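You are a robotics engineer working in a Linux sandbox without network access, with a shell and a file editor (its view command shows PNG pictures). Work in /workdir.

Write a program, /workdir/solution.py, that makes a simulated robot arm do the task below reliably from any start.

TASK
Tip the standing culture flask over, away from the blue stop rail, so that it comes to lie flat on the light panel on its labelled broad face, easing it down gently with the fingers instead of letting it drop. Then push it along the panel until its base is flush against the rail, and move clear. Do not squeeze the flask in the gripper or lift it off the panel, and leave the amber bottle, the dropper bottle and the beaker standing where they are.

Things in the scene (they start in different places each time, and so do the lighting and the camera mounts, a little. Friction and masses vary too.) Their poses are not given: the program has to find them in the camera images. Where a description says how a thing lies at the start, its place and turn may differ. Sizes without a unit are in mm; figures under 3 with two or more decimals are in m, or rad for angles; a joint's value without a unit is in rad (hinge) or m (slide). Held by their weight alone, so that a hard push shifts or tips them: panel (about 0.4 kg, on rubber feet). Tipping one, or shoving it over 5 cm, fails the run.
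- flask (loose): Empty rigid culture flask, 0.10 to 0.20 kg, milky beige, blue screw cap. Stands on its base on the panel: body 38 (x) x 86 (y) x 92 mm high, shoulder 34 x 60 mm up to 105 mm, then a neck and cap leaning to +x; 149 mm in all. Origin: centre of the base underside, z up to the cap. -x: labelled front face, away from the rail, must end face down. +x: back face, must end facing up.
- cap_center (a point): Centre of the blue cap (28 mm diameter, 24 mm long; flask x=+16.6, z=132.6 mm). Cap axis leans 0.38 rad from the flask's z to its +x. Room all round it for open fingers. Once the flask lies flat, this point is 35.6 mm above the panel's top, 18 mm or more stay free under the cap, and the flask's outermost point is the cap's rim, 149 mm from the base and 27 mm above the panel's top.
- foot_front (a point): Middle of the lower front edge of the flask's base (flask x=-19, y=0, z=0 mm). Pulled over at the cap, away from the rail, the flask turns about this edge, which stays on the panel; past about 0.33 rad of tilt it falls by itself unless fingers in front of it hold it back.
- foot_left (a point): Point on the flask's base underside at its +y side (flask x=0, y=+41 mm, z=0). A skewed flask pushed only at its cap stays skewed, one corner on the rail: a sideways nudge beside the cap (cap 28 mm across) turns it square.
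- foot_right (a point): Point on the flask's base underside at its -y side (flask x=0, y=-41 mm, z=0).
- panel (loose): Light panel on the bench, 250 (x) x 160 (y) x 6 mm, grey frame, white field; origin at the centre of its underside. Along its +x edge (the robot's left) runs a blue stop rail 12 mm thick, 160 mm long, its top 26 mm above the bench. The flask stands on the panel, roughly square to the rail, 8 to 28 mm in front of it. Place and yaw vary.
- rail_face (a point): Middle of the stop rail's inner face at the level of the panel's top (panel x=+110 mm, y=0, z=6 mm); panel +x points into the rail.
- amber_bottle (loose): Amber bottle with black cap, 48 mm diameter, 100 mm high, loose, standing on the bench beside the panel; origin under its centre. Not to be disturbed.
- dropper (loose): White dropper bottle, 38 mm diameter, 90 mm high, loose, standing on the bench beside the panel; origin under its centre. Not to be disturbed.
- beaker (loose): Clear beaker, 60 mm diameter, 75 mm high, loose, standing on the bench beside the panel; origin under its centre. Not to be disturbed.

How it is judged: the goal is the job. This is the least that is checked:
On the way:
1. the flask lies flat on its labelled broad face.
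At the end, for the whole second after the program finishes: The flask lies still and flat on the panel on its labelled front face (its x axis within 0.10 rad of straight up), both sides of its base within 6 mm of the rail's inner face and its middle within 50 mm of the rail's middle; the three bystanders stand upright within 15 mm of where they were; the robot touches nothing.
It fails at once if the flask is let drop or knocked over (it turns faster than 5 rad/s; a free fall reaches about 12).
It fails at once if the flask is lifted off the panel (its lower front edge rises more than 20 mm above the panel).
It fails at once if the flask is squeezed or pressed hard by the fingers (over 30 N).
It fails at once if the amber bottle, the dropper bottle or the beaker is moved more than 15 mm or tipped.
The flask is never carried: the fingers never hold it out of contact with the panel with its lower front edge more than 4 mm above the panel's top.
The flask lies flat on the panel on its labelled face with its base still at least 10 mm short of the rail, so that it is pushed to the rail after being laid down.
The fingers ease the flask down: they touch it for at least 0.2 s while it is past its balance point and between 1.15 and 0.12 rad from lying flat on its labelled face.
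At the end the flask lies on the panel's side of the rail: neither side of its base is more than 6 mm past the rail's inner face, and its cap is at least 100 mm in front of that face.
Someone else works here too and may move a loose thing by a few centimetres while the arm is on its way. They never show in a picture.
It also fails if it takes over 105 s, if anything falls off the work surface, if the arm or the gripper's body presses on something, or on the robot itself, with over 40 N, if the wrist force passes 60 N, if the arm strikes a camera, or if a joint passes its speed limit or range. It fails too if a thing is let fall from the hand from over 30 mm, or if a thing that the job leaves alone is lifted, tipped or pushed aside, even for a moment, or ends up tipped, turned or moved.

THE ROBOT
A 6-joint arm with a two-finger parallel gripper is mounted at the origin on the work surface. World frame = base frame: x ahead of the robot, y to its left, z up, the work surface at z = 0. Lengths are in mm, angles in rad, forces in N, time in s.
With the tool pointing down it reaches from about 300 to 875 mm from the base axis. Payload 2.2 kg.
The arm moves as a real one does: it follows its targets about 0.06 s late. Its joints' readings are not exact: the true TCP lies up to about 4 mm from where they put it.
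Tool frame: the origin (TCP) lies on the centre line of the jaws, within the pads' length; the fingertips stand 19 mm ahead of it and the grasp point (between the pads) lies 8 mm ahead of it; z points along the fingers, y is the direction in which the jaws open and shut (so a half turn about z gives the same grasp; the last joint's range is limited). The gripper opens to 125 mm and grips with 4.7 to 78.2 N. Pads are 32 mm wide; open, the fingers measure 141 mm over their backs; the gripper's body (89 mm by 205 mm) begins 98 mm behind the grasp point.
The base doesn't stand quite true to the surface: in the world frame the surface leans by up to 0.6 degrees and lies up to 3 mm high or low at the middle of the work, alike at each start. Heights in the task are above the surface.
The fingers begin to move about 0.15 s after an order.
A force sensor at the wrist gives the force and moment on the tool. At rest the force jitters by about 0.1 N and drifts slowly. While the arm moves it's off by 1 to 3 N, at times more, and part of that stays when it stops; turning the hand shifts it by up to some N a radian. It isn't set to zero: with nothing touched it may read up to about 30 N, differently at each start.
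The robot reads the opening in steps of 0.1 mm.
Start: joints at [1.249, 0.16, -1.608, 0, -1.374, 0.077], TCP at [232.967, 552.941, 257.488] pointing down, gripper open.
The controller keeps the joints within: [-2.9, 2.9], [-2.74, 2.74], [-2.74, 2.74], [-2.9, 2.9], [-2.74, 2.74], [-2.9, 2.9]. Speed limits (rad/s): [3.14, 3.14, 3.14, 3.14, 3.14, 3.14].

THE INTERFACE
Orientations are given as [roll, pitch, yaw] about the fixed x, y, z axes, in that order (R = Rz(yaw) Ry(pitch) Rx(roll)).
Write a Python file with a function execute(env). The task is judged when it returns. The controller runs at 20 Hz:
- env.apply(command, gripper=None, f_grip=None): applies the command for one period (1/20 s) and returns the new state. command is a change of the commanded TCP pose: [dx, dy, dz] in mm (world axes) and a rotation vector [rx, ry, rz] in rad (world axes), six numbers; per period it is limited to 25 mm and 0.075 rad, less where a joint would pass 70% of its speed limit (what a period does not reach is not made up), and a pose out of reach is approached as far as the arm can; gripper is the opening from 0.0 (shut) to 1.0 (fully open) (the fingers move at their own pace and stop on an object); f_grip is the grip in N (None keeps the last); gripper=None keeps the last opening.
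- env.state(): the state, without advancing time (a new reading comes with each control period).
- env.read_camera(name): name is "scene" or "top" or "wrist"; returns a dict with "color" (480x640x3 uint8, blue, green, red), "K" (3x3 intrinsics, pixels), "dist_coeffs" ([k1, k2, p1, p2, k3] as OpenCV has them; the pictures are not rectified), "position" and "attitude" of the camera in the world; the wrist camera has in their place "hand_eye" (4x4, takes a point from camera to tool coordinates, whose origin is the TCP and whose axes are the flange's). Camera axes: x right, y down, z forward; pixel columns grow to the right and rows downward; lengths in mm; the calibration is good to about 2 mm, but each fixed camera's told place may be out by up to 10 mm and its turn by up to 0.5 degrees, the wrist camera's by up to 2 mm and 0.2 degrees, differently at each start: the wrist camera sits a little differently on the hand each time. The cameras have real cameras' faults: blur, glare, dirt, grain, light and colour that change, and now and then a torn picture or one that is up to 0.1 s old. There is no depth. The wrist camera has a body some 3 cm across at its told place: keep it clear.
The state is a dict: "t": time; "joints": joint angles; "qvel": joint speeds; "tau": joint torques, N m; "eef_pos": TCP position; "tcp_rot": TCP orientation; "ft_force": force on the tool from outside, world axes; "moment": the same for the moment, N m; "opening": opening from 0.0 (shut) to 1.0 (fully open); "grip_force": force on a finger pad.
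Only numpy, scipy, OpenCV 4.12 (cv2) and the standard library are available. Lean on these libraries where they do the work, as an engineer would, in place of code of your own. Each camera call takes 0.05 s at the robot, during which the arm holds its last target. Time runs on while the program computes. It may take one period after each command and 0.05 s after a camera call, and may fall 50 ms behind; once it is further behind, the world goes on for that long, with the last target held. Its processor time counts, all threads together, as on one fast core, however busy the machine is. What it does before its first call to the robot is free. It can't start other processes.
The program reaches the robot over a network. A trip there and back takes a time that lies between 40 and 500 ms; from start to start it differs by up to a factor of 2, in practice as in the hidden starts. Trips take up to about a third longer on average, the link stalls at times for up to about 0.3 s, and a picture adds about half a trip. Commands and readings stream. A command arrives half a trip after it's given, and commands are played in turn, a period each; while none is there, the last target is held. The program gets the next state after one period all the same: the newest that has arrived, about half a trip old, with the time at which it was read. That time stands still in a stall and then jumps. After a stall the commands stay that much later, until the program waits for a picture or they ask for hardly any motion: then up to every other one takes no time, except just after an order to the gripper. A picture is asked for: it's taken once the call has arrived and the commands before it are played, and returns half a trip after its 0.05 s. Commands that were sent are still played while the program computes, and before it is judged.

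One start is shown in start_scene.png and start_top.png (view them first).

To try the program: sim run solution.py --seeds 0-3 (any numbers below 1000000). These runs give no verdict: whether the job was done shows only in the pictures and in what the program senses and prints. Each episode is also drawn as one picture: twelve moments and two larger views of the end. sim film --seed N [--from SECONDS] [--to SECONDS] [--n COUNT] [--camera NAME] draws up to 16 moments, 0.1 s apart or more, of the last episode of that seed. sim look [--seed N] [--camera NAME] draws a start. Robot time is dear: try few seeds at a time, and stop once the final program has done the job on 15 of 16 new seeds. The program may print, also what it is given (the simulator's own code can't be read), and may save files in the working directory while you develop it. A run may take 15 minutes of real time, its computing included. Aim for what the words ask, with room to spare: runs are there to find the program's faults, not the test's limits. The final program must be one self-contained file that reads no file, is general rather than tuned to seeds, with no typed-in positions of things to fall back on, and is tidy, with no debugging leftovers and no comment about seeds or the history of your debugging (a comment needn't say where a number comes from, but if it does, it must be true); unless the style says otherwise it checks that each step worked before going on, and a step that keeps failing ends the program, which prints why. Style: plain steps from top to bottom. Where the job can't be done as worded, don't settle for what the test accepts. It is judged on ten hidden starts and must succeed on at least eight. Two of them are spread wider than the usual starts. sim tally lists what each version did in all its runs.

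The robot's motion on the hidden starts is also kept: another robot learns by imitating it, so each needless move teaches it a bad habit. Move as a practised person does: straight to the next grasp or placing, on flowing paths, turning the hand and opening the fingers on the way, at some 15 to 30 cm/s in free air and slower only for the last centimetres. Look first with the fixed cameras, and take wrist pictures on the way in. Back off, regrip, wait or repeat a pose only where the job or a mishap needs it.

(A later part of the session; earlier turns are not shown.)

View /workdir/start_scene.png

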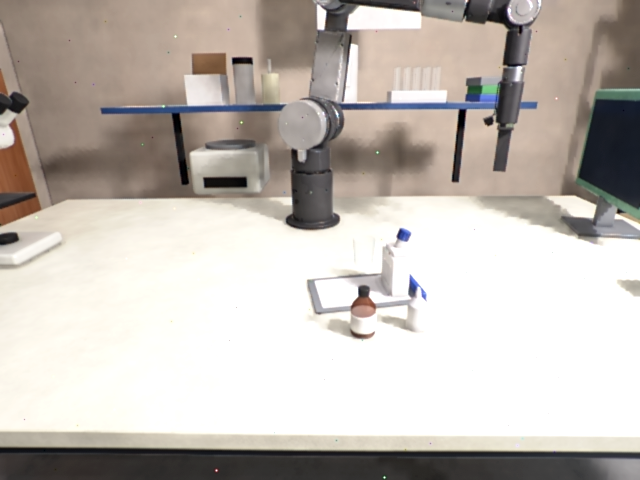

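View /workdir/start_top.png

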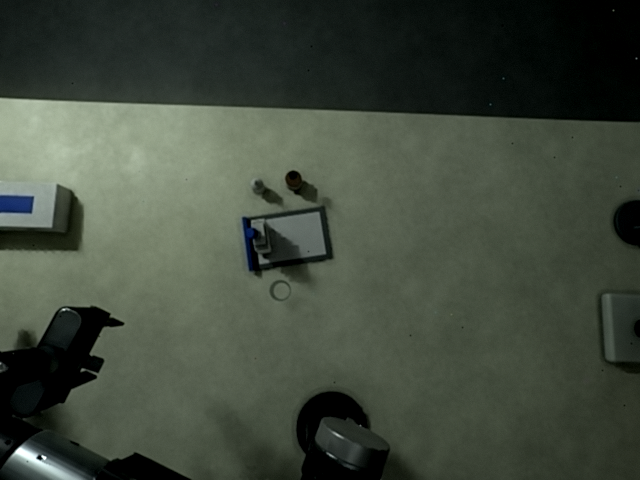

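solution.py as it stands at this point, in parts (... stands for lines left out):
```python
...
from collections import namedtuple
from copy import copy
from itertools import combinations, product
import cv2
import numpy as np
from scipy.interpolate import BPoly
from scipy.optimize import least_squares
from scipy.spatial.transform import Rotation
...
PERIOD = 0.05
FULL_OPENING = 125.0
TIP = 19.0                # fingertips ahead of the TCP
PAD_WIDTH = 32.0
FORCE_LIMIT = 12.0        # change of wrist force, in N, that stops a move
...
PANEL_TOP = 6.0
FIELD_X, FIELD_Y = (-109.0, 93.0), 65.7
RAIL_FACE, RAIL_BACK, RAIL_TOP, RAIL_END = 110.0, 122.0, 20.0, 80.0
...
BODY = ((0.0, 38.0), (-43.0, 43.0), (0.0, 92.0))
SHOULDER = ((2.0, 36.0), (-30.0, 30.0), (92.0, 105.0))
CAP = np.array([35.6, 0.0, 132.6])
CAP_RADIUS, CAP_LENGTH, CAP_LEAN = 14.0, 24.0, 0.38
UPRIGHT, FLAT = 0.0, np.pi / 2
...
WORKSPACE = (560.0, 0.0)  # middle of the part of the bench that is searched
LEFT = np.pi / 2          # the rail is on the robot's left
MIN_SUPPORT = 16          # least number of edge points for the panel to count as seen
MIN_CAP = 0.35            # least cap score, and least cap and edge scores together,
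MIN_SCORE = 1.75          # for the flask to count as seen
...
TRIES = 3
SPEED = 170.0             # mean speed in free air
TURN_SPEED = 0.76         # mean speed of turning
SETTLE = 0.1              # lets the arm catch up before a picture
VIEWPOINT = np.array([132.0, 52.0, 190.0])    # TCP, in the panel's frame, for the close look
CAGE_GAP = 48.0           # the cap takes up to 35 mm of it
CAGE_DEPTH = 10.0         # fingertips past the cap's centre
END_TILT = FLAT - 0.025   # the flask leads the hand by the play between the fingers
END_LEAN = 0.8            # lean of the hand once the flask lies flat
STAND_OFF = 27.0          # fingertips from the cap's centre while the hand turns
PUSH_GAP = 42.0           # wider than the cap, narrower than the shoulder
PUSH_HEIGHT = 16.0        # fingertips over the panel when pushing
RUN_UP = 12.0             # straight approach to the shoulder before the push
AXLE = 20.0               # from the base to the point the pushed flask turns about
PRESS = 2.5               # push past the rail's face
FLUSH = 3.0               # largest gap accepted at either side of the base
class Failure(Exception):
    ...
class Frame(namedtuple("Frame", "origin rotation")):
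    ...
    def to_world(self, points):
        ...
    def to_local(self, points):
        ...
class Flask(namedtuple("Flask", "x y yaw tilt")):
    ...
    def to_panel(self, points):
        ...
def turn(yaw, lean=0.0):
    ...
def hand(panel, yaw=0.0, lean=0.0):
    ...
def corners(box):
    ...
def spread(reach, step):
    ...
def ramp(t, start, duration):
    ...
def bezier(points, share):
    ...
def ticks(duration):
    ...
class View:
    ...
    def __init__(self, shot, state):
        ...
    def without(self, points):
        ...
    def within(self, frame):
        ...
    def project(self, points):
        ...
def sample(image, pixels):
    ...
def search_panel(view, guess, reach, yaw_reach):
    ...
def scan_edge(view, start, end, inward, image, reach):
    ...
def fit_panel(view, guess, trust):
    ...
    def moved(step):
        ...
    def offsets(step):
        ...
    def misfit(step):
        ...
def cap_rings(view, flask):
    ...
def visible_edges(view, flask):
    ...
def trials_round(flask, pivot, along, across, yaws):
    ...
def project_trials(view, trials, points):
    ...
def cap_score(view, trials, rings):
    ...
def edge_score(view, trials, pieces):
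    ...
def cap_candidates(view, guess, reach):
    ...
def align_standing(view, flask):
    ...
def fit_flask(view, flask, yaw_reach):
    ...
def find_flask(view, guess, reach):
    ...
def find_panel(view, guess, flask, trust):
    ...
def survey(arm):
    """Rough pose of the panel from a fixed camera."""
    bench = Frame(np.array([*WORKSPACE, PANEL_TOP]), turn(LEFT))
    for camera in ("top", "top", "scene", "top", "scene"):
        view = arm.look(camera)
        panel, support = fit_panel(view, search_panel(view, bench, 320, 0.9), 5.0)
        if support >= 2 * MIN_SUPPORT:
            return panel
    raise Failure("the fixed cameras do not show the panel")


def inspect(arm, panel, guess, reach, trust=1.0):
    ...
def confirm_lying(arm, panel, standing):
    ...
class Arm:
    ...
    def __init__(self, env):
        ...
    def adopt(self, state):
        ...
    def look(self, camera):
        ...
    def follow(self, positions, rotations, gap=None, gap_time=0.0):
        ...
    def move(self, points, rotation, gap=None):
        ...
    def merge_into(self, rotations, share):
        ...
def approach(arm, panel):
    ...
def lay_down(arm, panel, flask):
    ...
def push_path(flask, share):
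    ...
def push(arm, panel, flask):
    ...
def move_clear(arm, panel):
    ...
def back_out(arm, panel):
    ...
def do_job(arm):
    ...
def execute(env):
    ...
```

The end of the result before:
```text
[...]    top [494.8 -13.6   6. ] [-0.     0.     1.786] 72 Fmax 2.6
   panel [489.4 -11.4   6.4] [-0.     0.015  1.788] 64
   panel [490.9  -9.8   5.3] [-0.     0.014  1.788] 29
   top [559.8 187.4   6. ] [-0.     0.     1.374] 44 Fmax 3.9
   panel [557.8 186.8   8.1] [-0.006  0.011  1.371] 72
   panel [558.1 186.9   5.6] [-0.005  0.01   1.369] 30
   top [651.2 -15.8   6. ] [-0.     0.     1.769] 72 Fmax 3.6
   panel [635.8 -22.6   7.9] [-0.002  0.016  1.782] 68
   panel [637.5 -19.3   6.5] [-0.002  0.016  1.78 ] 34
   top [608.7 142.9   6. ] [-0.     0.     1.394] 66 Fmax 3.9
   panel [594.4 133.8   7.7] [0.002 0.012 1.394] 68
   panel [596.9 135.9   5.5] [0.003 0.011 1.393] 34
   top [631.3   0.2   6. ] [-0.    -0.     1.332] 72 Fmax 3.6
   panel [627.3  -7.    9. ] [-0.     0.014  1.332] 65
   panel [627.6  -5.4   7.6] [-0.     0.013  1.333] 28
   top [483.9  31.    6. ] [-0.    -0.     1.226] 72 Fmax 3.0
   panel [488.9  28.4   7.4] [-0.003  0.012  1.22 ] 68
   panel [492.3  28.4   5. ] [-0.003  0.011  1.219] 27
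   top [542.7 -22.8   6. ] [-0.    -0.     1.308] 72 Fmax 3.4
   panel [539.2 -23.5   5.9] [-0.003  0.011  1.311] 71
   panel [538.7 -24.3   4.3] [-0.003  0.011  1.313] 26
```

```bash
cd /workdir; sed -i 's/support >= 2 \* MIN_SUPPORT/support >= 1.5 * MIN_SUPPORT/' solution.py
cat solution.py - > dev/fa.py <<'E'
_s=survey
def survey(arm):
    p=_s(arm); return Frame(p.origin+[40,30,0],p.rotation*turn(.15))
_c=confirm_lying
def confirm_lying(*a): _c(*a); return None
_p=push; _n=[0]
def push(arm,panel,flask):
    global PRESS
    PRESS=2.5 if _n[0] else -8; _n[0]+=1; _p(arm,panel,flask)
E
cat solution.py - > dev/fb.py <<'E'
_s=survey
def survey(arm):
    p=_s(arm); return Frame(p.origin+[-30,-40,0],p.rotation*turn(-.15))
_l=lay_down; _n=[0]
def lay_down(arm,panel,f):
    _n[0]+=1; _l(arm,panel,f if _n[0]>1 else f._replace(x=f.x-65))
E
sim run dev/fa.py --seeds 14; sim run dev/fb.py --seeds 15
```

```text
seed 14: ran (20.75 s, 0.71 s of it while the program computed)
  peaks (forces smoothed over 0.04 s; joint_speed as a share of its limit): {'wrist_N': 2.73, 'joint_speed': 0.45}
  printed:
    The flask stands 17 mm from the rail, 1 mm off its middle, turned by 0.02 rad.
    The flask is not seen lying between the fingers; looking from above.
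    It lies 54 mm from the rail, turned by 0.03 rad.
    The base's sides are 7.5 and 7.5 mm from the rail.
    The base's sides are -1.2 and -0.8 mm from the rail.
    Done.
seed 14 drawn, picture: /workdir/pics/film_18_14.png
1 run
seed 15: ran (24.87 s, 1.06 s of it while the program computed)
  peaks (forces smoothed over 0.04 s; joint_speed as a share of its limit): {'wrist_N': 3.94, 'joint_speed': 0.62}
  printed:
    The flask stands 15 mm from the rail, -14 mm off its middle, turned by -0.04 rad.
    The flask is not seen lying between the fingers; looking from above.
    The flask stands 17 mm from the rail, -14 mm off its middle, turned by -0.01 rad.
    It lies 55 mm from the rail, turned by -0.03 rad.
    The base's sides are 0.2 and -0.2 mm from the rail.
    Done.
seed 15 drawn, picture: /workdir/pics/film_19_15.png
1 run
```

View /workdir/pics/film_19_15.png

```bash
cd /workdir; cat solution.py; awk 'length>112' solution.py
```

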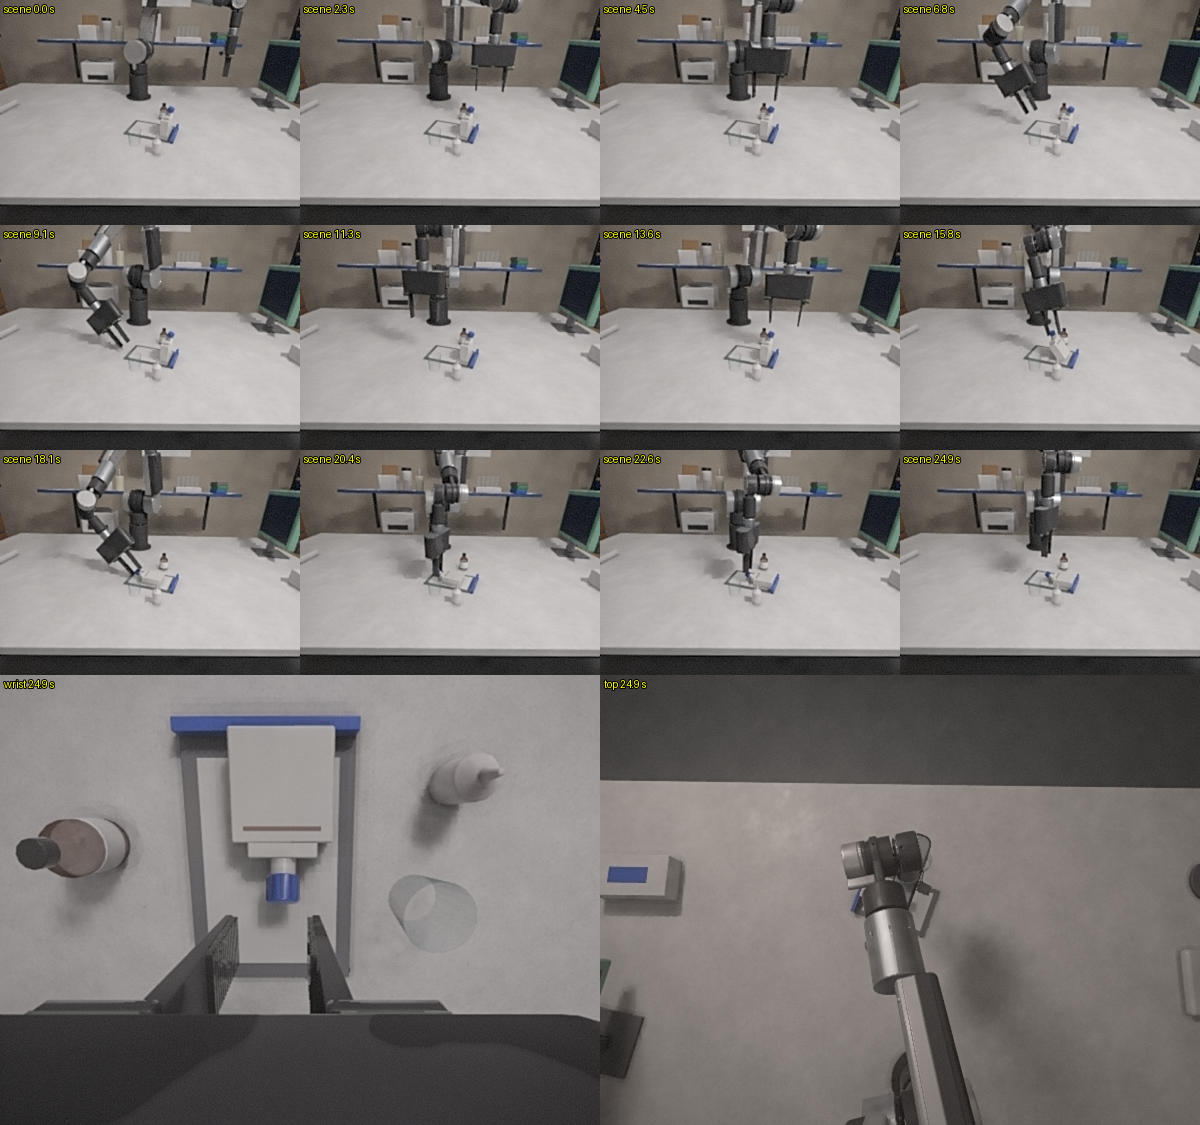

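```text
"""Lay the culture flask down on the light panel and push it against the stop rail.

The cap is caged, with play, between the open fingers: one finger pulls the flask
over, the other eases it down. The fingers then go astride the neck and push the
flask by its shoulder to the rail.
Lengths are in mm, angles in rad, times in s.
"""
from collections import namedtuple
from copy import copy
from itertools import combinations, product

import cv2
import numpy as np
from scipy.interpolate import BPoly
from scipy.optimize import least_squares
from scipy.spatial.transform import Rotation

cv2.setNumThreads(1)

# Robot.
PERIOD = 0.05
FULL_OPENING = 125.0
TIP = 19.0                # fingertips ahead of the TCP
PAD_WIDTH = 32.0
FORCE_LIMIT = 12.0        # change of wrist force, in N, that stops a move

# Panel, in its own frame with z = 0 on its top.
PANEL_TOP = 6.0
FIELD_X, FIELD_Y = (-109.0, 93.0), 65.7
RAIL_FACE, RAIL_BACK, RAIL_TOP, RAIL_END = 110.0, 122.0, 20.0, 80.0

# Flask, in a frame at the middle of the base's front edge, about which it tips.
BODY = ((0.0, 38.0), (-43.0, 43.0), (0.0, 92.0))
SHOULDER = ((2.0, 36.0), (-30.0, 30.0), (92.0, 105.0))
CAP = np.array([35.6, 0.0, 132.6])
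CAP_RADIUS, CAP_LENGTH, CAP_LEAN = 14.0, 24.0, 0.38
UPRIGHT, FLAT = 0.0, np.pi / 2

# Seeing.
WORKSPACE = (560.0, 0.0)  # middle of the part of the bench that is searched
LEFT = np.pi / 2          # the rail is on the robot's left
MIN_SUPPORT = 16          # least number of edge points for the panel to count as seen
MIN_CAP = 0.35            # least cap score, and least cap and edge scores together,
MIN_SCORE = 1.75          # for the flask to count as seen

# Moves.
TRIES = 3
SPEED = 170.0             # mean speed in free air
TURN_SPEED = 0.76         # mean speed of turning
SETTLE = 0.1              # lets the arm catch up before a picture
VIEWPOINT = np.array([132.0, 52.0, 190.0])    # TCP, in the panel's frame, for the close look
CAGE_GAP = 48.0           # the cap takes up to 35 mm of it
CAGE_DEPTH = 10.0         # fingertips past the cap's centre
END_TILT = FLAT - 0.025   # the flask leads the hand by the play between the fingers
END_LEAN = 0.8            # lean of the hand once the flask lies flat
STAND_OFF = 27.0          # fingertips from the cap's centre while the hand turns
PUSH_GAP = 42.0           # wider than the cap, narrower than the shoulder
PUSH_HEIGHT = 16.0        # fingertips over the panel when pushing
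RUN_UP = 12.0             # straight approach to the shoulder before the push
AXLE = 20.0               # from the base to the point the pushed flask turns about
PRESS = 2.5               # push past the rail's face
FLUSH = 3.0               # largest gap accepted at either side of the base


class Failure(Exception):
    """A step did not work."""


# ---------------------------------------------------------------- geometry

class Frame(namedtuple("Frame", "origin rotation")):
    """A pose in the world."""

    def to_world(self, points):
        return self.rotation.apply(points) + self.origin

    def to_local(self, points):
        return self.rotation.inv().apply(points - self.origin)


class Flask(namedtuple("Flask", "x y yaw tilt")):
    """The flask's pose in the panel's frame; the fields may be arrays of poses."""

    def to_panel(self, points):
        origin = np.stack(np.broadcast_arrays(self.x, self.y, 0.0), axis=-1)
        return turn(self.yaw, self.tilt).apply(points) + origin


def turn(yaw, lean=0.0):
    """Rotation that heads along yaw and leans backwards; takes arrays too."""
    return Rotation.from_euler("ZY", np.stack(np.broadcast_arrays(yaw, -lean), axis=-1))


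def hand(panel, yaw=0.0, lean=0.0):
    """Tool pointing down at the panel, jaws opening along yaw, camera to the right of that."""
    return panel.rotation * turn(yaw, lean) * Rotation.from_matrix([[0, -1, 0], [-1, 0, 0], [0, 0, -1]])


def corners(box):
    return np.array(list(product(*box)), float)


def spread(reach, step):
    return np.arange(-reach, reach + step / 2, step)


def ramp(t, start, duration):
    """Minimum-jerk rise from 0 to 1."""
    u = np.clip((t - start) / duration, 0.0, 1.0)
    return u ** 3 * (10 - 15 * u + 6 * u * u)


def bezier(points, share):
    return BPoly(np.array(points)[:, None], [0, 1])(share)


def ticks(duration):
    return np.arange(1, np.ceil(duration / PERIOD) + 1) * PERIOD


# ---------------------------------------------------------------- seeing

class View:
    """An undistorted picture with the pose it was taken from."""

    def __init__(self, shot, state):
        self.K = np.array(shot["K"], float)
        colour = cv2.undistort(cv2.medianBlur(shot["color"], 3), self.K,
                               np.array(shot["dist_coeffs"], float))
        blue, green, red = cv2.split(cv2.GaussianBlur(colour.astype(np.float32), (0, 0), 0.8) + 8)
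        self.light = cv2.log((blue + green + red) / 3)
        self.slope = cv2.merge(np.gradient(self.light)[::-1])
        self.blue = cv2.log(2 * blue / (green + red))
        self.clear = np.zeros(blue.shape, np.float32)       # 1 where nothing is in the way
        self.clear[4:-4, 4:-4] = 1
        if "hand_eye" not in shot:
            self.R = Rotation.from_euler("xyz", shot["attitude"]).as_matrix()
            self.eye = np.array(shot["position"], float)
            return
        tool = Frame(np.array(state["eef_pos"]), Rotation.from_euler("xyz", state["tcp_rot"]))
        hand_eye = np.array(shot["hand_eye"], float)
        self.R = tool.rotation.as_matrix() @ hand_eye[:3, :3]
        self.eye = tool.to_world(hand_eye[:3, 3])
        jaw = state["opening"] * FULL_OPENING / 2
        for box in (((-19, 19), (jaw - 2, jaw + 11), (-90, 21)),
                    ((-19, 19), (-jaw - 11, 2 - jaw), (-90, 21)),
                    ((-45, 18), (-110, 110), (-100, -88))):
            self.clear = self.without(tool.to_world(corners(box))).clear

    def without(self, points):
        """The same view, with the convex hull of the points masked out."""
        view = copy(self)
        hull = cv2.convexHull(self.project(points).astype(np.int32))
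        view.clear = cv2.fillConvexPoly(self.clear.copy(), hull, 0)
        return view

    def within(self, frame):
        """The same view, taking points in the frame's coordinates."""
        view = copy(self)
        view.R, view.eye = frame.rotation.inv().as_matrix() @ self.R, frame.to_local(self.eye)
        return view

    def project(self, points):
        ray = (points - self.eye) @ (self.R @ self.K.T)
        return ray[..., :2] / ray[..., 2:]


def sample(image, pixels):
    """Values at a 2-D array of pixels, 0 outside the picture."""
    return cv2.remap(image, pixels.astype(np.float32), None, cv2.INTER_LINEAR)


def search_panel(view, guess, reach, yaw_reach):
    """Rough pose of the panel: match its dark frame in a plan view round the guess."""
    cell, half = 4.0, 152.0
    x, y = np.meshgrid(*[spread(reach + half, cell)] * 2)
    pixels = view.within(guess).project(np.dstack([x, y, np.zeros_like(x)]))
    dark = cv2.morphologyEx(sample(view.light, pixels), cv2.MORPH_BLACKHAT, np.ones((11, 11)))
    dark = np.minimum(dark, 0.4) * sample(view.clear, pixels)
    u, v = np.meshgrid(*[spread(half, cell)] * 2)
    found = []
    for yaw in spread(yaw_reach, 0.05):
        along, across = u * np.cos(yaw) + v * np.sin(yaw), abs(v * np.cos(yaw) - u * np.sin(yaw))
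        field = (along > FIELD_X[0]) & (along < FIELD_X[1]) & (across < FIELD_Y)
        frame = ((abs(along) < 125) & (across < RAIL_END) & ~field).astype(np.float32)
        match = cv2.matchTemplate(dark, frame - cv2.GaussianBlur(frame, (0, 0), 3), cv2.TM_CCORR)
        _, score, _, (col, row) = cv2.minMaxLoc(match)
        found.append((score, col * cell - reach, row * cell - reach, yaw))
    _, x, y, yaw = max(found)
    return Frame(guess.to_world((x, y, 0)), guess.rotation * turn(yaw))


def scan_edge(view, start, end, inward, image, reach):
    """Find a model edge in the picture: rows of model point, pixel normal and pixel distance."""
    count = int(np.linalg.norm(np.subtract(end, start)) / 4)
    model = np.linspace(start, end, count + 2)[1:-1]
    pixels = view.project(model)
    normal = (pixels[-1] - pixels[0])[::-1] * (1, -1)
    normal *= np.sign(normal @ (view.project(model[0] + inward) - pixels[0])) / np.linalg.norm(normal)
    offsets = spread(2 + reach * view.K[0, 0] / np.linalg.norm(view.eye), 0.5)
    scan = pixels[:, None] + offsets[:, None] * normal
    rise = np.gradient(cv2.GaussianBlur(sample(image, scan), (7, 1), 0), axis=1)
    peak = np.clip(rise.argmax(axis=1), 1, len(offsets) - 2)
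    before, top, after = (rise[np.arange(count), peak + k] for k in (-1, 0, 1))
    shift = offsets[peak] + 0.25 * (after - before) / np.maximum(2 * top - before - after, 1e-6)
    good = (top > 0.01) & (top >= np.maximum(before, after)) & (sample(view.clear, scan).min(axis=1) > 0.5)
    return np.column_stack([model, np.tile(normal, (count, 1)), pixels @ normal + shift])[good]


def fit_panel(view, guess, trust):
    """Refine the panel's pose on the edges of its white field and of the rail.

    trust is the weight kept on the guess's height and lean.
    Returns the pose and its support: the number of points that agree with it on the
    lengthwise edges or on the crosswise ones, whichever is less.
    """
    (near, far), side = FIELD_X, FIELD_Y
    edges = (((near, -side, 0), (far, -side, 0), (0, 1, 0), view.light),
             ((near, side, 0), (far, side, 0), (0, -1, 0), view.light),
             ((near, -side, 0), (near, side, 0), (1, 0, 0), view.light),
             ((RAIL_BACK, -RAIL_END, RAIL_TOP), (RAIL_BACK, RAIL_END, RAIL_TOP), (-1, 0, 0), view.blue))

    def moved(step):
        return Frame(guess.to_world(step[:3]), guess.rotation * Rotation.from_rotvec(step[3:] / 300))

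    def offsets(step):
        pixels = view.project(moved(step).to_world(rows[:, :3]))
        return (pixels * rows[:, 3:5]).sum(axis=1) - rows[:, 5]

    def misfit(step):
        return np.append(0.3 * np.arcsinh(offsets(step) / 0.3), trust * step[2:5])     # outliers count little

    step = np.zeros(6)
    for reach in (10.0, 3.0):
        rows = np.vstack([scan_edge(view.within(moved(step)), *edge, reach) for edge in edges])
        step = least_squares(misfit, step, ftol=1e-4, max_nfev=25).x
    agreeing = rows[abs(offsets(step)) < 1.0]
    lengthwise = np.isclose(abs(agreeing[:, 1]), side)
    return moved(step), min(lengthwise.sum(), (~lengthwise).sum())


def cap_rings(view, flask):
    """Three rings of flask points: just outside the cap's outline, just inside, and well inside."""
    ends = (1,) if flask.tilt == UPRIGHT else (-1, 1)       # from above, only its top shows truly blue
    rims = [(CAP_RADIUS * np.cos(angle), CAP_RADIUS * np.sin(angle), end * CAP_LENGTH / 2)
            for angle in np.linspace(0, 2 * np.pi, 24, endpoint=False) for end in ends]
    rims = CAP + turn(0.0, -CAP_LEAN).apply(rims)
    pixels = view.project(flask.to_panel(rims)).astype(np.float32)
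    outline, middle = rims[cv2.convexHull(pixels, returnPoints=False).ravel()], rims.mean(axis=0)
    return np.vstack([middle + scale * (outline - middle) for scale in (1.15, 0.88, 0.5)])


def visible_edges(view, flask):
    """The edges of body and shoulder that the camera sees, cut into pieces of six points."""
    pieces = []
    for box in (BODY, SHOULDER):
        for a, b in combinations(corners(box), 2):
            if np.count_nonzero(a - b) == 1:
                count = max(1, round(np.linalg.norm(a - b) / 18))
                pieces.extend(np.linspace(a, b, 6 * count + 2)[1:-1].reshape(count, 6, 3))
    pieces = np.array(pieces)
    middle = pieces.mean(axis=1)
    eye = turn(flask.yaw, flask.tilt).inv().apply(view.eye - (flask.x, flask.y, 0))
    rays = middle[:, None] + np.linspace(0, 0.5, 150)[:, None] * (eye - middle)[:, None]
    hidden = (np.linalg.norm(rays - CAP, axis=2) < CAP_RADIUS + 4).any(axis=1)
    for low, high in (np.transpose(BODY), np.transpose(SHOULDER)):
        hidden |= ((rays > low + 0.05) & (rays < high - 0.05)).all(axis=2).any(axis=1)
    hidden |= flask.to_panel(middle)[:, 2] < 1      # lost in the shadow on the panel
    return pieces[~hidden]


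def trials_round(flask, pivot, along, across, yaws):
    """Poses got by shifting the flask and turning it about one of its points."""
    dx, dy, dyaw = (values.ravel() for values in np.meshgrid(along, across, yaws))
    x, y, _ = (flask.to_panel(pivot) - turn(flask.yaw + dyaw, flask.tilt).apply(pivot)).T
    return Flask(x + dx, y + dy, flask.yaw + dyaw, np.full_like(x, flask.tilt))


def project_trials(view, trials, points):
    turned = points @ turn(trials.yaw, trials.tilt).inv().as_matrix()
    return view.project(turned + trials.to_panel(np.zeros(3))[:, None])


def cap_score(view, trials, rings):
    """Share of the cap's outline along which the picture turns blue inwards."""
    pixels = project_trials(view, trials, rings)
    outside, inside, core = np.split(sample(view.blue, pixels), 3, axis=1)
    clear = np.min(np.split(sample(view.clear, pixels), 3, axis=1), axis=0)
    step = np.tanh((np.minimum(inside, core) - outside) / 0.2).clip(-0.2)
    return (step * clear).sum(axis=1) / np.maximum(clear.sum(axis=1), 0.7 * clear.shape[1])


def edge_score(view, trials, pieces):
    """How sharply the brightness steps across the flask's edges."""
    pixels = project_trials(view, trials, pieces.reshape(-1, 3))
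    shape = len(pixels), len(pieces), 6
    clear = sample(view.clear, pixels).reshape(shape).min(axis=2)
    slope = sample(view.slope, pixels).reshape(*shape, 2).mean(axis=2)
    pixels = pixels.reshape(*shape, 2)
    along = pixels[:, :, -1] - pixels[:, :, 0]
    length = np.linalg.norm(along, axis=2)
    across = abs(slope[..., 0] * along[..., 1] - slope[..., 1] * along[..., 0]) / length
    weight = length * clear
    return (np.log1p(across / 0.01) * weight).sum(axis=1) / np.maximum(weight.sum(axis=1), 0.5 * length.sum(axis=1))


def cap_candidates(view, guess, reach):
    """The few shifts of the guess that best put its cap on something blue."""
    trials = trials_round(guess, CAP, spread(reach[0], 2.0), spread(reach[1], 2.0), 0.0)
    score = cap_score(view, trials, cap_rings(view, guess))
    least, found = 0.6 * score.max(), []
    while len(found) < 3 and score.max() > least:
        found.append(Flask(*np.transpose(trials)[score.argmax()]))
        score[np.hypot(trials.x - found[-1].x, trials.y - found[-1].y) < 3.5] = -np.inf
    return found


def align_standing(view, flask):
    """Turn the standing flask about its cap until the lines on its top run along its axes."""
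    trials = trials_round(flask, CAP, 0.0, 0.0, spread(0.36, 0.012))
    x, y = np.meshgrid(np.arange(-4, 40, 0.9), spread(46, 0.9))
    top = np.column_stack([x.ravel(), y.ravel(), np.full(x.size, np.mean(SHOULDER[2]))])
    pixels = project_trials(view, trials, top)
    view = view.without(flask.to_panel(CAP + corners(((-19, 19), (-17, 17), (0,)))))
    light, clear = (sample(image, pixels).reshape(-1, *x.shape) for image in (view.light, view.clear))
    across, along = np.tanh(np.array(np.gradient(light, axis=(1, 2))) / 0.02) * clear
    score = (along.sum(axis=1) ** 2).sum(axis=1) + (across.sum(axis=2) ** 2).sum(axis=1)
    return Flask(*np.transpose(trials)[score.argmax()])


def fit_flask(view, flask, yaw_reach):
    """Refine a pose whose cap is in place. Returns it with its edge and cap scores."""
    for pivot, shifts, yaws in ((CAP, spread(2.0, 1.0), spread(yaw_reach, 0.015)),
                                (np.mean(BODY, axis=1), spread(1.0, 0.5), spread(0.012, 0.004))):
        trials = trials_round(flask, pivot, shifts, shifts, yaws)
        edges = edge_score(view, trials, visible_edges(view, flask))
        cap = cap_score(view, trials, cap_rings(view, flask))
        best = (edges + cap).argmax()
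        flask = Flask(*np.transpose(trials)[best])
    return flask, edges[best], cap[best]


def find_flask(view, guess, reach):
    """The flask within reach of a guess, at the guess's tilt; None if it is not seen so."""
    if guess.tilt == UPRIGHT:
        view = view.without(corners(((RAIL_FACE - 1, RAIL_BACK + 1), (-RAIL_END, RAIL_END), (0, RAIL_TOP))))
    candidates, yaw_reach = cap_candidates(view, guess, reach), 0.18
    if candidates and guess.tilt == UPRIGHT:
        candidates, yaw_reach = cap_candidates(view, align_standing(view, candidates[0]), (10, 10)), 0.0
    fits = [fit_flask(view, candidate, yaw_reach) for candidate in candidates]
    fits = [(edges + cap, flask) for flask, edges, cap in fits if edges + cap > MIN_SCORE and cap > MIN_CAP]
    return max(fits)[1] if fits else None


def find_panel(view, guess, flask, trust):
    """The panel at or near where it was last seen; None if it is not found.

    The flask is masked out first: its sides look like the edges of the field.
    """
    for rough in cap_candidates(view.within(guess), flask, (80, 80))[:1]:
        view = view.without(guess.to_world(rough.to_panel(corners(((-4, 42), (-49, 49), (-4, 105))))))
    fits = [fit_panel(view, start, trust) for start in (guess, search_panel(view, guess, 72, 0.3))]
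    panel, support = max(fits, key=lambda fit: fit[1])
    return panel if support >= MIN_SUPPORT else None


def survey(arm):
    """Rough pose of the panel from a fixed camera."""
    bench = Frame(np.array([*WORKSPACE, PANEL_TOP]), turn(LEFT))
    for camera in ("top", "top", "scene", "top", "scene"):
        view = arm.look(camera)
        panel, support = fit_panel(view, search_panel(view, bench, 320, 0.9), 5.0)
        if support >= 1.5 * MIN_SUPPORT:
            return panel
    raise Failure("the fixed cameras do not show the panel")


def inspect(arm, panel, guess, reach, trust=1.0):
    """Poses of the panel and the flask from the wrist camera; None for what is not found."""
    for _ in range(2):
        view = arm.look("wrist")
        seen = find_panel(view, panel, guess, trust)
        flask = seen and find_flask(view.within(seen), guess, reach)
        if flask:
            break
    return seen, flask


def confirm_lying(arm, panel, standing):
    """The flask as it lies between the fingers; None if it is not seen so."""
    for _ in range(2):
        flask = find_flask(arm.look("wrist").within(panel), standing._replace(tilt=FLAT), (30, 20))
        if flask:
            # So slanting a view shows the flask's heading well, but not its distance.
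            return flask._replace(x=min(flask.x, standing.x))
    return None


# ---------------------------------------------------------------- moving

class Arm:
    """Streams paths to the robot and keeps track of the commanded pose."""

    def __init__(self, env):
        self.env = env
        self.adopt(env.state())

    def adopt(self, state):
        self.position = np.array(state["eef_pos"], float)
        self.rotation = Rotation.from_euler("xyz", state["tcp_rot"])

    def look(self, camera):
        shot = self.env.read_camera(camera)
        state = self.env.state()
        for _ in range(10):         # after a stall of the link the newest reading may be an old one
            if np.abs(state["qvel"]).max() < 0.04:
                break
            state = self.env.apply(np.zeros(6))
        self.adopt(state)
        return View(shot, state)

    def follow(self, positions, rotations, gap=None, gap_time=0.0):
        """Play one pose a period, ordering the fingers to a gap at gap_time."""
        rest = np.array(self.env.state()["ft_force"])
        for i, position in enumerate(positions):
            swing = (rotations[i] * self.rotation.inv()).as_rotvec()
            opening = gap / FULL_OPENING if gap is not None and i == round(gap_time / PERIOD) else None
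            state = self.env.apply(np.append(position - self.position, swing), opening)
            self.position, self.rotation = position, rotations[i]
            if np.linalg.norm(state["ft_force"] - rest) > FORCE_LIMIT:
                raise Failure("the hand pressed on something")

    def move(self, points, rotation, gap=None):
        """Go along the Bezier curve with these control points and come to rest."""
        points = np.vstack([self.position, points])
        duration = max(1.0, np.linalg.norm(np.diff(points, axis=0), axis=1).sum() / SPEED)
        share = ramp(ticks(duration + SETTLE), 0.0, duration)
        self.follow(bezier(points, share), self.merge_into(rotation, share), gap, duration / 2)

    def merge_into(self, rotations, share):
        """Rotations that start at the present one and merge into the given ones."""
        first = rotations if rotations.single else rotations[0]
        offset = (self.rotation * first.inv()).as_rotvec()
        return Rotation.from_rotvec((1 - share)[:, None] * offset) * rotations


def approach(arm, panel):
    """Stop just short of the cap and measure the panel and the standing flask from there."""
    for attempt in range(TRIES):
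        arm.move([panel.to_world(VIEWPOINT + (-20 * attempt, 20 * attempt, 40 * attempt))],
                 hand(panel), FULL_OPENING)
        seen, found = inspect(arm, panel, Flask(RAIL_FACE - 80, 0, 0, UPRIGHT), (50, 64), trust=0.3)
        if found:
            return seen, found
        panel = seen or panel
    raise Failure("the wrist camera does not show the flask standing on the panel")


def lay_down(arm, panel, flask):
    """Lower the fingers round the cap and go on along its arc until the flask lies flat."""
    away = panel.to_local(arm.position) - flask.to_panel(CAP + (0, 0, TIP - CAGE_DEPTH))
    reach = max(0.8, np.linalg.norm(away) / 100)
    t = ticks(reach + 3.0)
    tilt = END_TILT * ramp(t, reach + 0.1, 2.9)
    lean = END_LEAN * tilt / END_TILT
    over, down = ramp(t, 0.0, reach), ramp(t, reach - 0.6, 1.1)
    cage = flask._replace(tilt=tilt).to_panel(CAP) + turn(flask.yaw, lean).apply((0, 0, TIP - CAGE_DEPTH))
    cage += away * (1 - np.column_stack([over, over, down]))
    arm.follow(panel.to_world(cage), arm.merge_into(hand(panel, flask.yaw, lean), over), CAGE_GAP, reach - 0.7)


def push_path(flask, share):
    """Where the hand is over the panel, and its heading, as it pushes the flask to the rail.

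    Both fingers bear on the shoulder, so the flask follows the hand as that turns square.
    """
    shoulder = SHOULDER[2][1] + PAD_WIDTH / 2
    distance = max(RAIL_FACE - flask.x, 0.0) + PRESS
    travel = share * (RUN_UP + distance) - RUN_UP
    heading = flask.yaw * np.clip(1 - travel / distance, 0, 1) ** 1.5
    drift = np.cumsum(np.diff(travel.clip(0), prepend=0.0) * np.tan(heading))
    axle = np.column_stack([RAIL_FACE + PRESS - distance + travel - AXLE,
                            flask.y - AXLE * np.sin(flask.yaw) + drift, np.zeros_like(share)])
    return axle + turn(heading).apply((AXLE - shoulder, 0, 0)), heading


def push(arm, panel, flask):
    """Draw the fingers off the cap, turn them across, lower them astride the neck and push."""
    swing = (hand(panel, flask.yaw + np.pi / 2) * arm.rotation.inv()).magnitude()
    turning = max(0.8, swing / TURN_SPEED)
    t = ticks(turning + 2.0)
    path, heading = push_path(flask, ramp(t, turning + 0.1, 1.9))
    turned = ramp(t, 0.1, turning)
    rotations = arm.merge_into(hand(panel, heading + np.pi / 2), turned)

    # The hand turns about the cap, its fingertips standing off by more than the cap's size.
    hub = panel.to_world(path + (0, 0, CAP[0]))
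    start = arm.rotation.inv().apply(arm.position - hub[0]) + (0, 0, TIP)
    out = min(start[2], -STAND_OFF)
    depth = (start[2] + (out - start[2]) * ramp(t, 0.0, 0.7)
             + (CAP[0] - PUSH_HEIGHT - out) * ramp(t, turning - 0.5, 1.0))
    tcp = np.column_stack([np.outer(1 - turned, start[:2]), depth - TIP])
    arm.follow(hub + rotations.apply(tcp), rotations, PUSH_GAP, 0.7)


def move_clear(arm, panel):
    """Back off the shoulder and rise to where the wrist camera sees the flask and the rail."""
    arm.move(arm.position + panel.rotation.apply([(-15, 0, 5), (-20, 0, 60), (-25, 0, 120)]), arm.rotation)


def back_out(arm, panel):
    """Draw the hand back along its fingers and stand it upright above the flask's height."""
    out = arm.position - arm.rotation.apply((0, 0, 70))
    arm.move([out, arm.position + (0, 0, 150)], hand(panel), FULL_OPENING)


# ---------------------------------------------------------------- the job

def do_job(arm):
    # 1. Find the panel from afar.
    panel = survey(arm)

    # 2. Measure the flask from close by, tip it over and check that it lies flat.
    for _ in range(TRIES):
        panel, standing = approach(arm, panel)
        print(f"The flask stands {RAIL_FACE - standing.x - BODY[0][1]:.0f} mm from the rail, "
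              f"{standing.y:.0f} mm off its middle, turned by {standing.yaw:.2f} rad.")
        lay_down(arm, panel, standing)
        flask = confirm_lying(arm, panel, standing)
        if flask:
            break
        print("The flask is not seen lying between the fingers; looking from above.")
        back_out(arm, panel)
        seen, flask = inspect(arm, panel, standing._replace(tilt=FLAT), (50, 60))
        panel = seen or panel
        if flask:
            break
    else:
        raise Failure("the flask did not come to lie on the panel")
    print(f"It lies {RAIL_FACE - flask.x:.0f} mm from the rail, turned by {flask.yaw:.2f} rad.")

    # 3. Push it to the rail, move clear and check that its base is flush.
    for _ in range(TRIES):
        push(arm, panel, flask)
        move_clear(arm, panel)
        panel, flask = inspect(arm, panel, Flask(RAIL_FACE - 30, flask.y, 0, FLAT), (36, 40))
        if not flask:
            raise Failure("the flask is not seen lying on the panel after the push")
        gaps = RAIL_FACE - flask.to_panel([(0, y, 0) for y in BODY[1]])[:, 0]
        print(f"The base's sides are {gaps[0]:.1f} and {gaps[1]:.1f} mm from the rail.")
        if gaps.max() < FLUSH:
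            return
    raise Failure("the flask does not come flush against the rail")


def execute(env):
    try:
        do_job(Arm(env))
        print("Done.")
    except Failure as reason:
        print(f"Stopped: {reason}.")
    return (np.log1p(across / 0.01) * weight).sum(axis=1) / np.maximum(weight.sum(axis=1), 0.5 * length.sum(axis=1))
```

```bash
cd /workdir; cat > dev/kin.py <<'E'
import sys; sys.path.insert(0,'/workdir')
from solution import *
import pickle,glob
np.set_printoptions(precision=2,suppress=True,linewidth=160)
S=[l[2] for f in sorted(glob.glob('data/r*')) for l in pickle.load(open(f,'rb'))[1][::8]]
q=np.array([s['joints'] for s in S]);P=np.array([s['eef_pos'] for s in S]);R=Rotation.from_euler('xyz',[s['tcp_rot'] for s in S])
def wrist(q,x):
    a=q[:,1];b=q[:,1]-q[:,2]
    r=x[0]+x[1]*np.sin(a)+x[2]*np.cos(a)+x[3]*np.sin(b)+x[4]*np.cos(b); z=x[5]+x[1]*np.cos(a)-x[2]*np.sin(a)+x[3]*np.cos(b)-x[4]*np.sin(b)
    return np.column_stack([r*np.cos(q[:,0])-x[6]*np.sin(q[:,0]),r*np.sin(q[:,0])+x[6]*np.cos(q[:,0]),z])
f=least_squares(lambda x:(wrist(q,x)+R.apply([0,0,x[7]])-P).ravel(),[0,500,0,500,0,300,0,400]);x=f.x;print(x,abs(f.fun).max())
print('joint range',q.min(0),q.max(0))
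Lm=np.hypot(x[1],x[2])+np.hypot(x[3],x[4]);print('max',Lm)
for c,yaw in (((640,-20),1.78),((660,-100),1.92),((700,-150),2.05),((730,-170),2.15),((400,0),1.0),((380,100),1.0)):
    p=Frame(np.array([*c,6.]),turn(yaw)); o=[]
    for fy in (0,.15):
        fl=Flask(44,-20,fy,FLAT); w=p.to_world(fl.to_panel(CAP))-hand(p,fy,.8).apply([0,0,x[7]+45])
        o.append(np.hypot(np.sqrt(w[0]**2+w[1]**2-x[6]**2)-x[0],w[2]-x[5]))
    print(c,yaw,np.array(o))
E
python3 dev/kin.py
```

```text
[-64.45 410.66  10.98 602.88  10.87 375.69 -44.94 389.56] 26.64734093859596
joint range [-0.69 -0.4  -2.44 -0.05 -1.74 -1.88] [ 1.25  0.94 -0.98  0.95 -0.93  1.02]
max 1013.7878109743133
(640, -20) 1.78 [910.92 959.26]
(660, -100) 1.92 [1005.   1045.45]
(700, -150) 2.05 [1093.59 1127.93]
(730, -170) 2.15 [1148.85 1179.07]
(400, 0) 1.0 [464.34 522.58]
(380, 100) 1.0 [368.96 430.54]
```

```bash
cd /workdir; cat > dev/kin.py <<'E'
import sys; sys.path.insert(0,'/workdir')
from solution import *
import pickle,glob
np.set_printoptions(precision=2,suppress=True,linewidth=160)
S=[l[2] for f in sorted(glob.glob('data/r*')) for l in pickle.load(open(f,'rb'))[1][::8]]
q=np.array([s['joints'] for s in S]);P=np.array([s['eef_pos'] for s in S]);R=Rotation.from_euler('xyz',[s['tcp_rot'] for s in S])
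def chain(q,sg):
    out=[];C=None
    for i,a in enumerate('zyyzyz'):
        r=Rotation.from_euler(a,sg[i]*q[:,i:i+1]); C=r if C is None else C*r; out.append(C)
    return out
best=min(((((lambda D:(D*D[0].inv()).magnitude().max())(chain(q,(1,1,*sg))[-1].inv()*R)),sg) for sg in product((1,-1),repeat=4)));print(best)
sg=(1,1,*best[1]);C=chain(q,sg);R0=(C[-1].inv()*R)[0]
A=np.concatenate([c.as_matrix() for c in C],2).reshape(-1,18);v=np.linalg.lstsq(A,P.ravel(),rcond=1e-6)[0];print(v.reshape(6,3),abs(A@v-P.ravel()).max())
def fk(q):
    C=chain(q[None],sg);return sum(c.apply(w)[0] for c,w in zip(C,v.reshape(6,3))),(C[-1]*R0)[0]
def ik(p,r,q0):
    f=least_squares(lambda q:(lambda o:np.r_[o[0]-p,300*(o[1]*r.inv()).as_rotvec()])(fk(q)),q0);return f.x,np.linalg.norm(f.fun)
if __name__=='__main__':
  for c,yaw in (((640,-20),1.78),((660,-100),1.92),((700,-150),2.05),((730,-170),2.15),((400,0),1.0),((380,100),1.0),((700,200),1.),((700,200),2.1),((380,-150),1.),((380,-150),2.1)):
    p=Frame(np.array([*c,6.]),turn(yaw))
    for fy in (0,.12):
        fl=Flask(44,-20,fy,FLAT); h=hand(p,fy,.8)
        print(c,yaw,fy,*ik(p.to_world(fl.to_panel(CAP))-h.apply([0,0,9]),h,np.array([-.4,.6,-1.4,.7,-1.5,-.5])))
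E
python3 dev/kin.py
```

```text
(np.float64(1.1373719657068048e-15), (-1, 1, -1, 1))
[[  0.     5.29 339.56]
 [ -0.     5.29 404.13]
 [ -0.     5.29 272.19]
 [  0.   -30.91 272.18]
 [  0.   -30.91 187.21]
 [ -0.    -0.   187.21]] 1.1368683772161603e-12
(640, -20) 1.78 0 [-0.43  0.99 -0.99  0.62 -1.68 -0.74] 2.342789262010247e-13
(640, -20) 1.78 0.12 [-0.39  1.09 -0.82  0.59 -1.78 -0.76] 1.606191563427829e-13
(660, -100) 1.92 0 [-0.46  1.28 -0.5   0.56 -1.94 -0.76] 2.19570492317586e-13
(660, -100) 1.92 0.12 [-0.42  1.48 -0.15  0.56 -2.11 -0.75] 3.61825317098457e-13
(700, -150) 2.05 0 [-0.45  1.59  0.06  0.56 -2.14 -0.73] 34.23715540462868
(700, -150) 2.05 0.12 [-0.41  1.58  0.06  0.51 -2.14 -0.82] 52.85986666826483
(730, -170) 2.15 0 [-0.43  1.57  0.06  0.51 -2.1  -0.81] 71.40646266311423
(730, -170) 2.15 0.12 [-0.39  1.56  0.05  0.45 -2.1  -0.9 ] 88.11446775413553
(400, 0) 1.0 0 [-0.89  0.13 -2.27  0.82 -1.2  -0.81] 2.379704022586718e-13
(400, 0) 1.0 0.12 [-0.85  0.22 -2.17  0.77 -1.25 -0.84] 1.3234352374807743e-13
(380, 100) 1.0 0 [-0.75 -0.1  -2.49  0.9  -1.13 -0.74] 8.826360763426861e-14
(380, 100) 1.0 0.12 [-0.71  0.03 -2.38  0.86 -1.17 -0.79] 2.9159613042459237e-13
(700, 200) 1.0 0 [-0.2   0.41 -1.88  1.09 -0.85 -0.39] 6.479397494610062e-14
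(700, 200) 1.0 0.12 [-0.22  0.5  -1.76  1.02 -0.96 -0.41] 1.200975289708008e-13
(700, 200) 2.1 0 [-0.08  1.25 -0.54  0.65 -1.82 -0.6 ] 2.8660422567504605e-13
(700, 200) 2.1 0.12 [-0.05  1.48 -0.14  0.65 -2.01 -0.56] 3.162436620198322e-13
(380, -150) 1.0 0 [-1.1   0.37 -1.98  0.69 -1.34 -0.88] 1.184533601068452e-13
(380, -150) 1.0 0.12 [-1.05  0.44 -1.88  0.65 -1.39 -0.91] 3.4140387543031053e-13
(380, -150) 2.1 0 [-0.6   0.8  -1.35  0.31 -1.74 -1.2 ] 2.863207979128684e-13
(380, -150) 2.1 0.12 [-0.54  0.83 -1.29  0.27 -1.77 -1.25] 5.395980407886411e-13
```

```bash
cd /workdir; python3 - <<'E'
s=open('solution.py').read()
s=s.replace('''FORCE_LIMIT =''','''ARM_PIVOT = (0.0, 0.0, 340.0)     # the arm's second joint
WRIST = 374.0             # the arm's fifth joint behind the TCP
WRIST_REACH = 900.0       # between those two, with the elbow still well bent
FORCE_LIMIT =''')
a=s.index('def hand('); b=s.index('def corners')
s=s[:a]+'''def hand(panel, yaw=0.0, lean=0.0, roll=0.0):
    """Tool pointing down at the panel, jaws opening along yaw, camera to the right of that.

    lean tips it backwards; roll turns it about the jaws' axis, away from the camera's side.
    """
    down = Rotation.from_matrix([[0, -1, 0], [-1, 0, 0], [0, 0, -1]])
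    return panel.rotation * turn(yaw, lean) * down * Rotation.from_rotvec(np.multiply.outer(roll, (0, 1, 0)))


'''+s[b:]
a=s.index('def lay_down'); b=s.index('def push_path')
s=s[:a]+'''def roll_to_reach(panel, flask):
    """The least roll of the hand that keeps the wrist within reach when the flask lies flat."""
    cap = panel.to_world(flask._replace(tilt=FLAT).to_panel(CAP))
    for roll in np.linspace(0.0, 0.5, 26):
        wrist = cap - hand(panel, flask.yaw, END_LEAN, roll).apply((0, 0, WRIST))
        if np.linalg.norm(wrist - ARM_PIVOT) < WRIST_REACH:
            break
    return roll


def lay_down(arm, panel, flask):
    """Lower the fingers round the cap and go on along its arc until the flask lies flat."""
    cage = np.array([0, 0, TIP - CAGE_DEPTH])       # the cap's centre in the tool's frame
    away = arm.position + arm.rotation.apply(cage) - panel.to_world(flask.to_panel(CAP))
    lead = max(0.8, np.linalg.norm(away) / 100)
    t = ticks(lead + 3.0)
    over, down, arc = ramp(t, 0.0, lead), ramp(t, lead - 0.6, 1.1), ramp(t, lead + 0.1, 2.9)
    rotations = hand(panel, flask.yaw, END_LEAN * arc, roll_to_reach(panel, flask) * arc)
    rotations = arm.merge_into(rotations, over)
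    centres = panel.to_world(flask._replace(tilt=END_TILT * arc).to_panel(CAP))
    centres += away * (1 - np.column_stack([over, over, down]))
    arm.follow(centres - rotations.apply(cage), rotations, CAGE_GAP, lead - 0.7)


'''+s[b:]
s=s.replace('''        duration = max(1.0, np.linalg.norm(np.diff(points, axis=0), axis=1).sum() / SPEED)
''','''        length = np.linalg.norm(np.diff(points, axis=0), axis=1).sum()
        duration = max(1.0, length / SPEED, self.turning_time(rotation))
''')
s=s.replace('''    def merge_into(''','''    def turning_time(self, rotation):
        return (rotation * self.rotation.inv()).magnitude() / TURN_SPEED

    def merge_into(''')
s=s.replace('''    swing = (hand(panel, flask.yaw + np.pi / 2) * arm.rotation.inv()).magnitude()
    turning = max(0.8, swing / TURN_SPEED)
''','''    turning = max(0.8, arm.turning_time(hand(panel, flask.yaw + np.pi / 2)))
''')
s=s.replace('''    return (np.log1p(across / 0.01) * weight).sum(axis=1) / np.maximum(weight.sum(axis=1), 0.5 * length.sum(axis=1))''','''    total = np.maximum(weight.sum(axis=1), 0.5 * length.sum(axis=1))
    return (np.log1p(across / 0.01) * weight).sum(axis=1) / total''')
s=s.replace('''        for box in (((-19, 19), (jaw - 2, jaw + 11), (-90, 21)),
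''','''        for box in (((-19, 19), (jaw - 2, jaw + 11), (-90, 21)),        # the fingers and the hand's body
''')
s=s.replace('''    step = np.zeros(6)
''','''    step = np.zeros(6)      # a shift, and a turn as the distance it moves a point 300 mm away
''')
s=s.replace("# push past the rail's face","# push past the rail's face, to take up the errors of camera and arm")
open('solution.py','w').write(s)
E
cat > dev/paths.py <<'E'
import sys; sys.path.insert(0,'/workdir/dev')
from kin import *
class Env:
    def __init__(s): s.q=np.array([1.249,.16,-1.608,0,-1.374,.077]); s.p,s.r=fk(s.q); s.log=[]; s.n=0; s.rot=0
    def state(s): return dict(eef_pos=s.p,tcp_rot=s.r.as_euler('xyz'),ft_force=np.zeros(3))
    def apply(s,c,g=None):
        s.p=s.p+c[:3]; s.r=Rotation.from_rotvec(c[3:])*s.r; s.n+=1; s.rot=max(s.rot,np.linalg.norm(c[3:]))
        if s.n%4==0:
            q,e=ik(s.p,s.r,s.q); s.log.append([e,abs(q-s.q).max()/.2,q[2],*abs(q)]); s.q=q
        return s.state()
for c,yaw,fy in (((640,-20),1.78,.05),((660,-100),1.92,.1),((700,-150),2.05,.1),((730,-170),2.15,.1),((380,100),1.0,-.1),((700,220),1.,0),((700,220),2.1,.1),((400,-150),1.,-.1),((400,220),2.1,.1)):
    p=Frame(np.array([*c,6.]),turn(yaw)); fl=Flask(44,-20,fy,0.); e=Env(); a=Arm(e)
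    a.move([p.to_world(VIEWPOINT)],hand(p)); lay_down(a,p,fl); push(a,p,fl._replace(tilt=FLAT)); move_clear(a,p)
    L=np.array(e.log); print(c,yaw,'roll %.2f err %.1f qd %.2f j3 %.2f rot %.3f'%(roll_to_reach(p,fl),*L.max(0)[:3],e.rot),L.max(0)[3:])
E
python3 dev/paths.py
```

```text
(np.float64(1.1373719657068048e-15), (-1, 1, -1, 1))
[[  0.     5.29 339.56]
 [ -0.     5.29 404.13]
 [ -0.     5.29 272.19]
 [  0.   -30.91 272.18]
 [  0.   -30.91 187.21]
 [ -0.    -0.   187.21]] 1.1368683772161603e-12
(640, -20) 1.78 roll 0.00 err 0.0 qd 1.01 j3 -0.83 rot 0.071 [1.25 1.04 1.88 0.61 1.78 1.91]
(660, -100) 1.92 roll 0.16 err 0.0 qd 1.16 j3 -0.43 rot 0.071 [1.25 1.27 1.94 0.62 1.95 2.19]
(700, -150) 2.05 roll 0.50 err 1.1 qd 1.22 j3 1.37 rot 0.071 [1.25 2.28 1.95 0.79 2.34 2.36]
(730, -170) 2.15 roll 0.50 err 39.2 qd 2.68 j3 1.26 rot 0.071 [1.25 2.21 1.94 0.83 2.28 2.47]
(380, 100) 1.0 roll 0.00 err 0.0 qd 1.38 j3 -1.61 rot 0.071 [1.25 0.62 2.62 0.92 1.37 1.2 ]
(700, 220) 1.0 roll 0.00 err 0.0 qd 1.06 j3 -0.97 rot 0.071 [1.25 0.74 1.9  1.1  1.44 1.09]
(700, 220) 2.1 roll 0.12 err 0.0 qd 1.16 j3 -0.36 rot 0.071 [1.25 1.29 1.67 0.69 1.88 1.94]
(400, -150) 1.0 roll 0.00 err 0.0 qd 1.02 j3 -1.61 rot 0.071 [1.25 0.33 2.25 0.74 1.37 1.36]
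(400, 220) 2.1 roll 0.00 err 0.0 qd 0.76 j3 -1.58 rot 0.071 [1.24 0.6  2.12 0.6  1.54 1.78]
```

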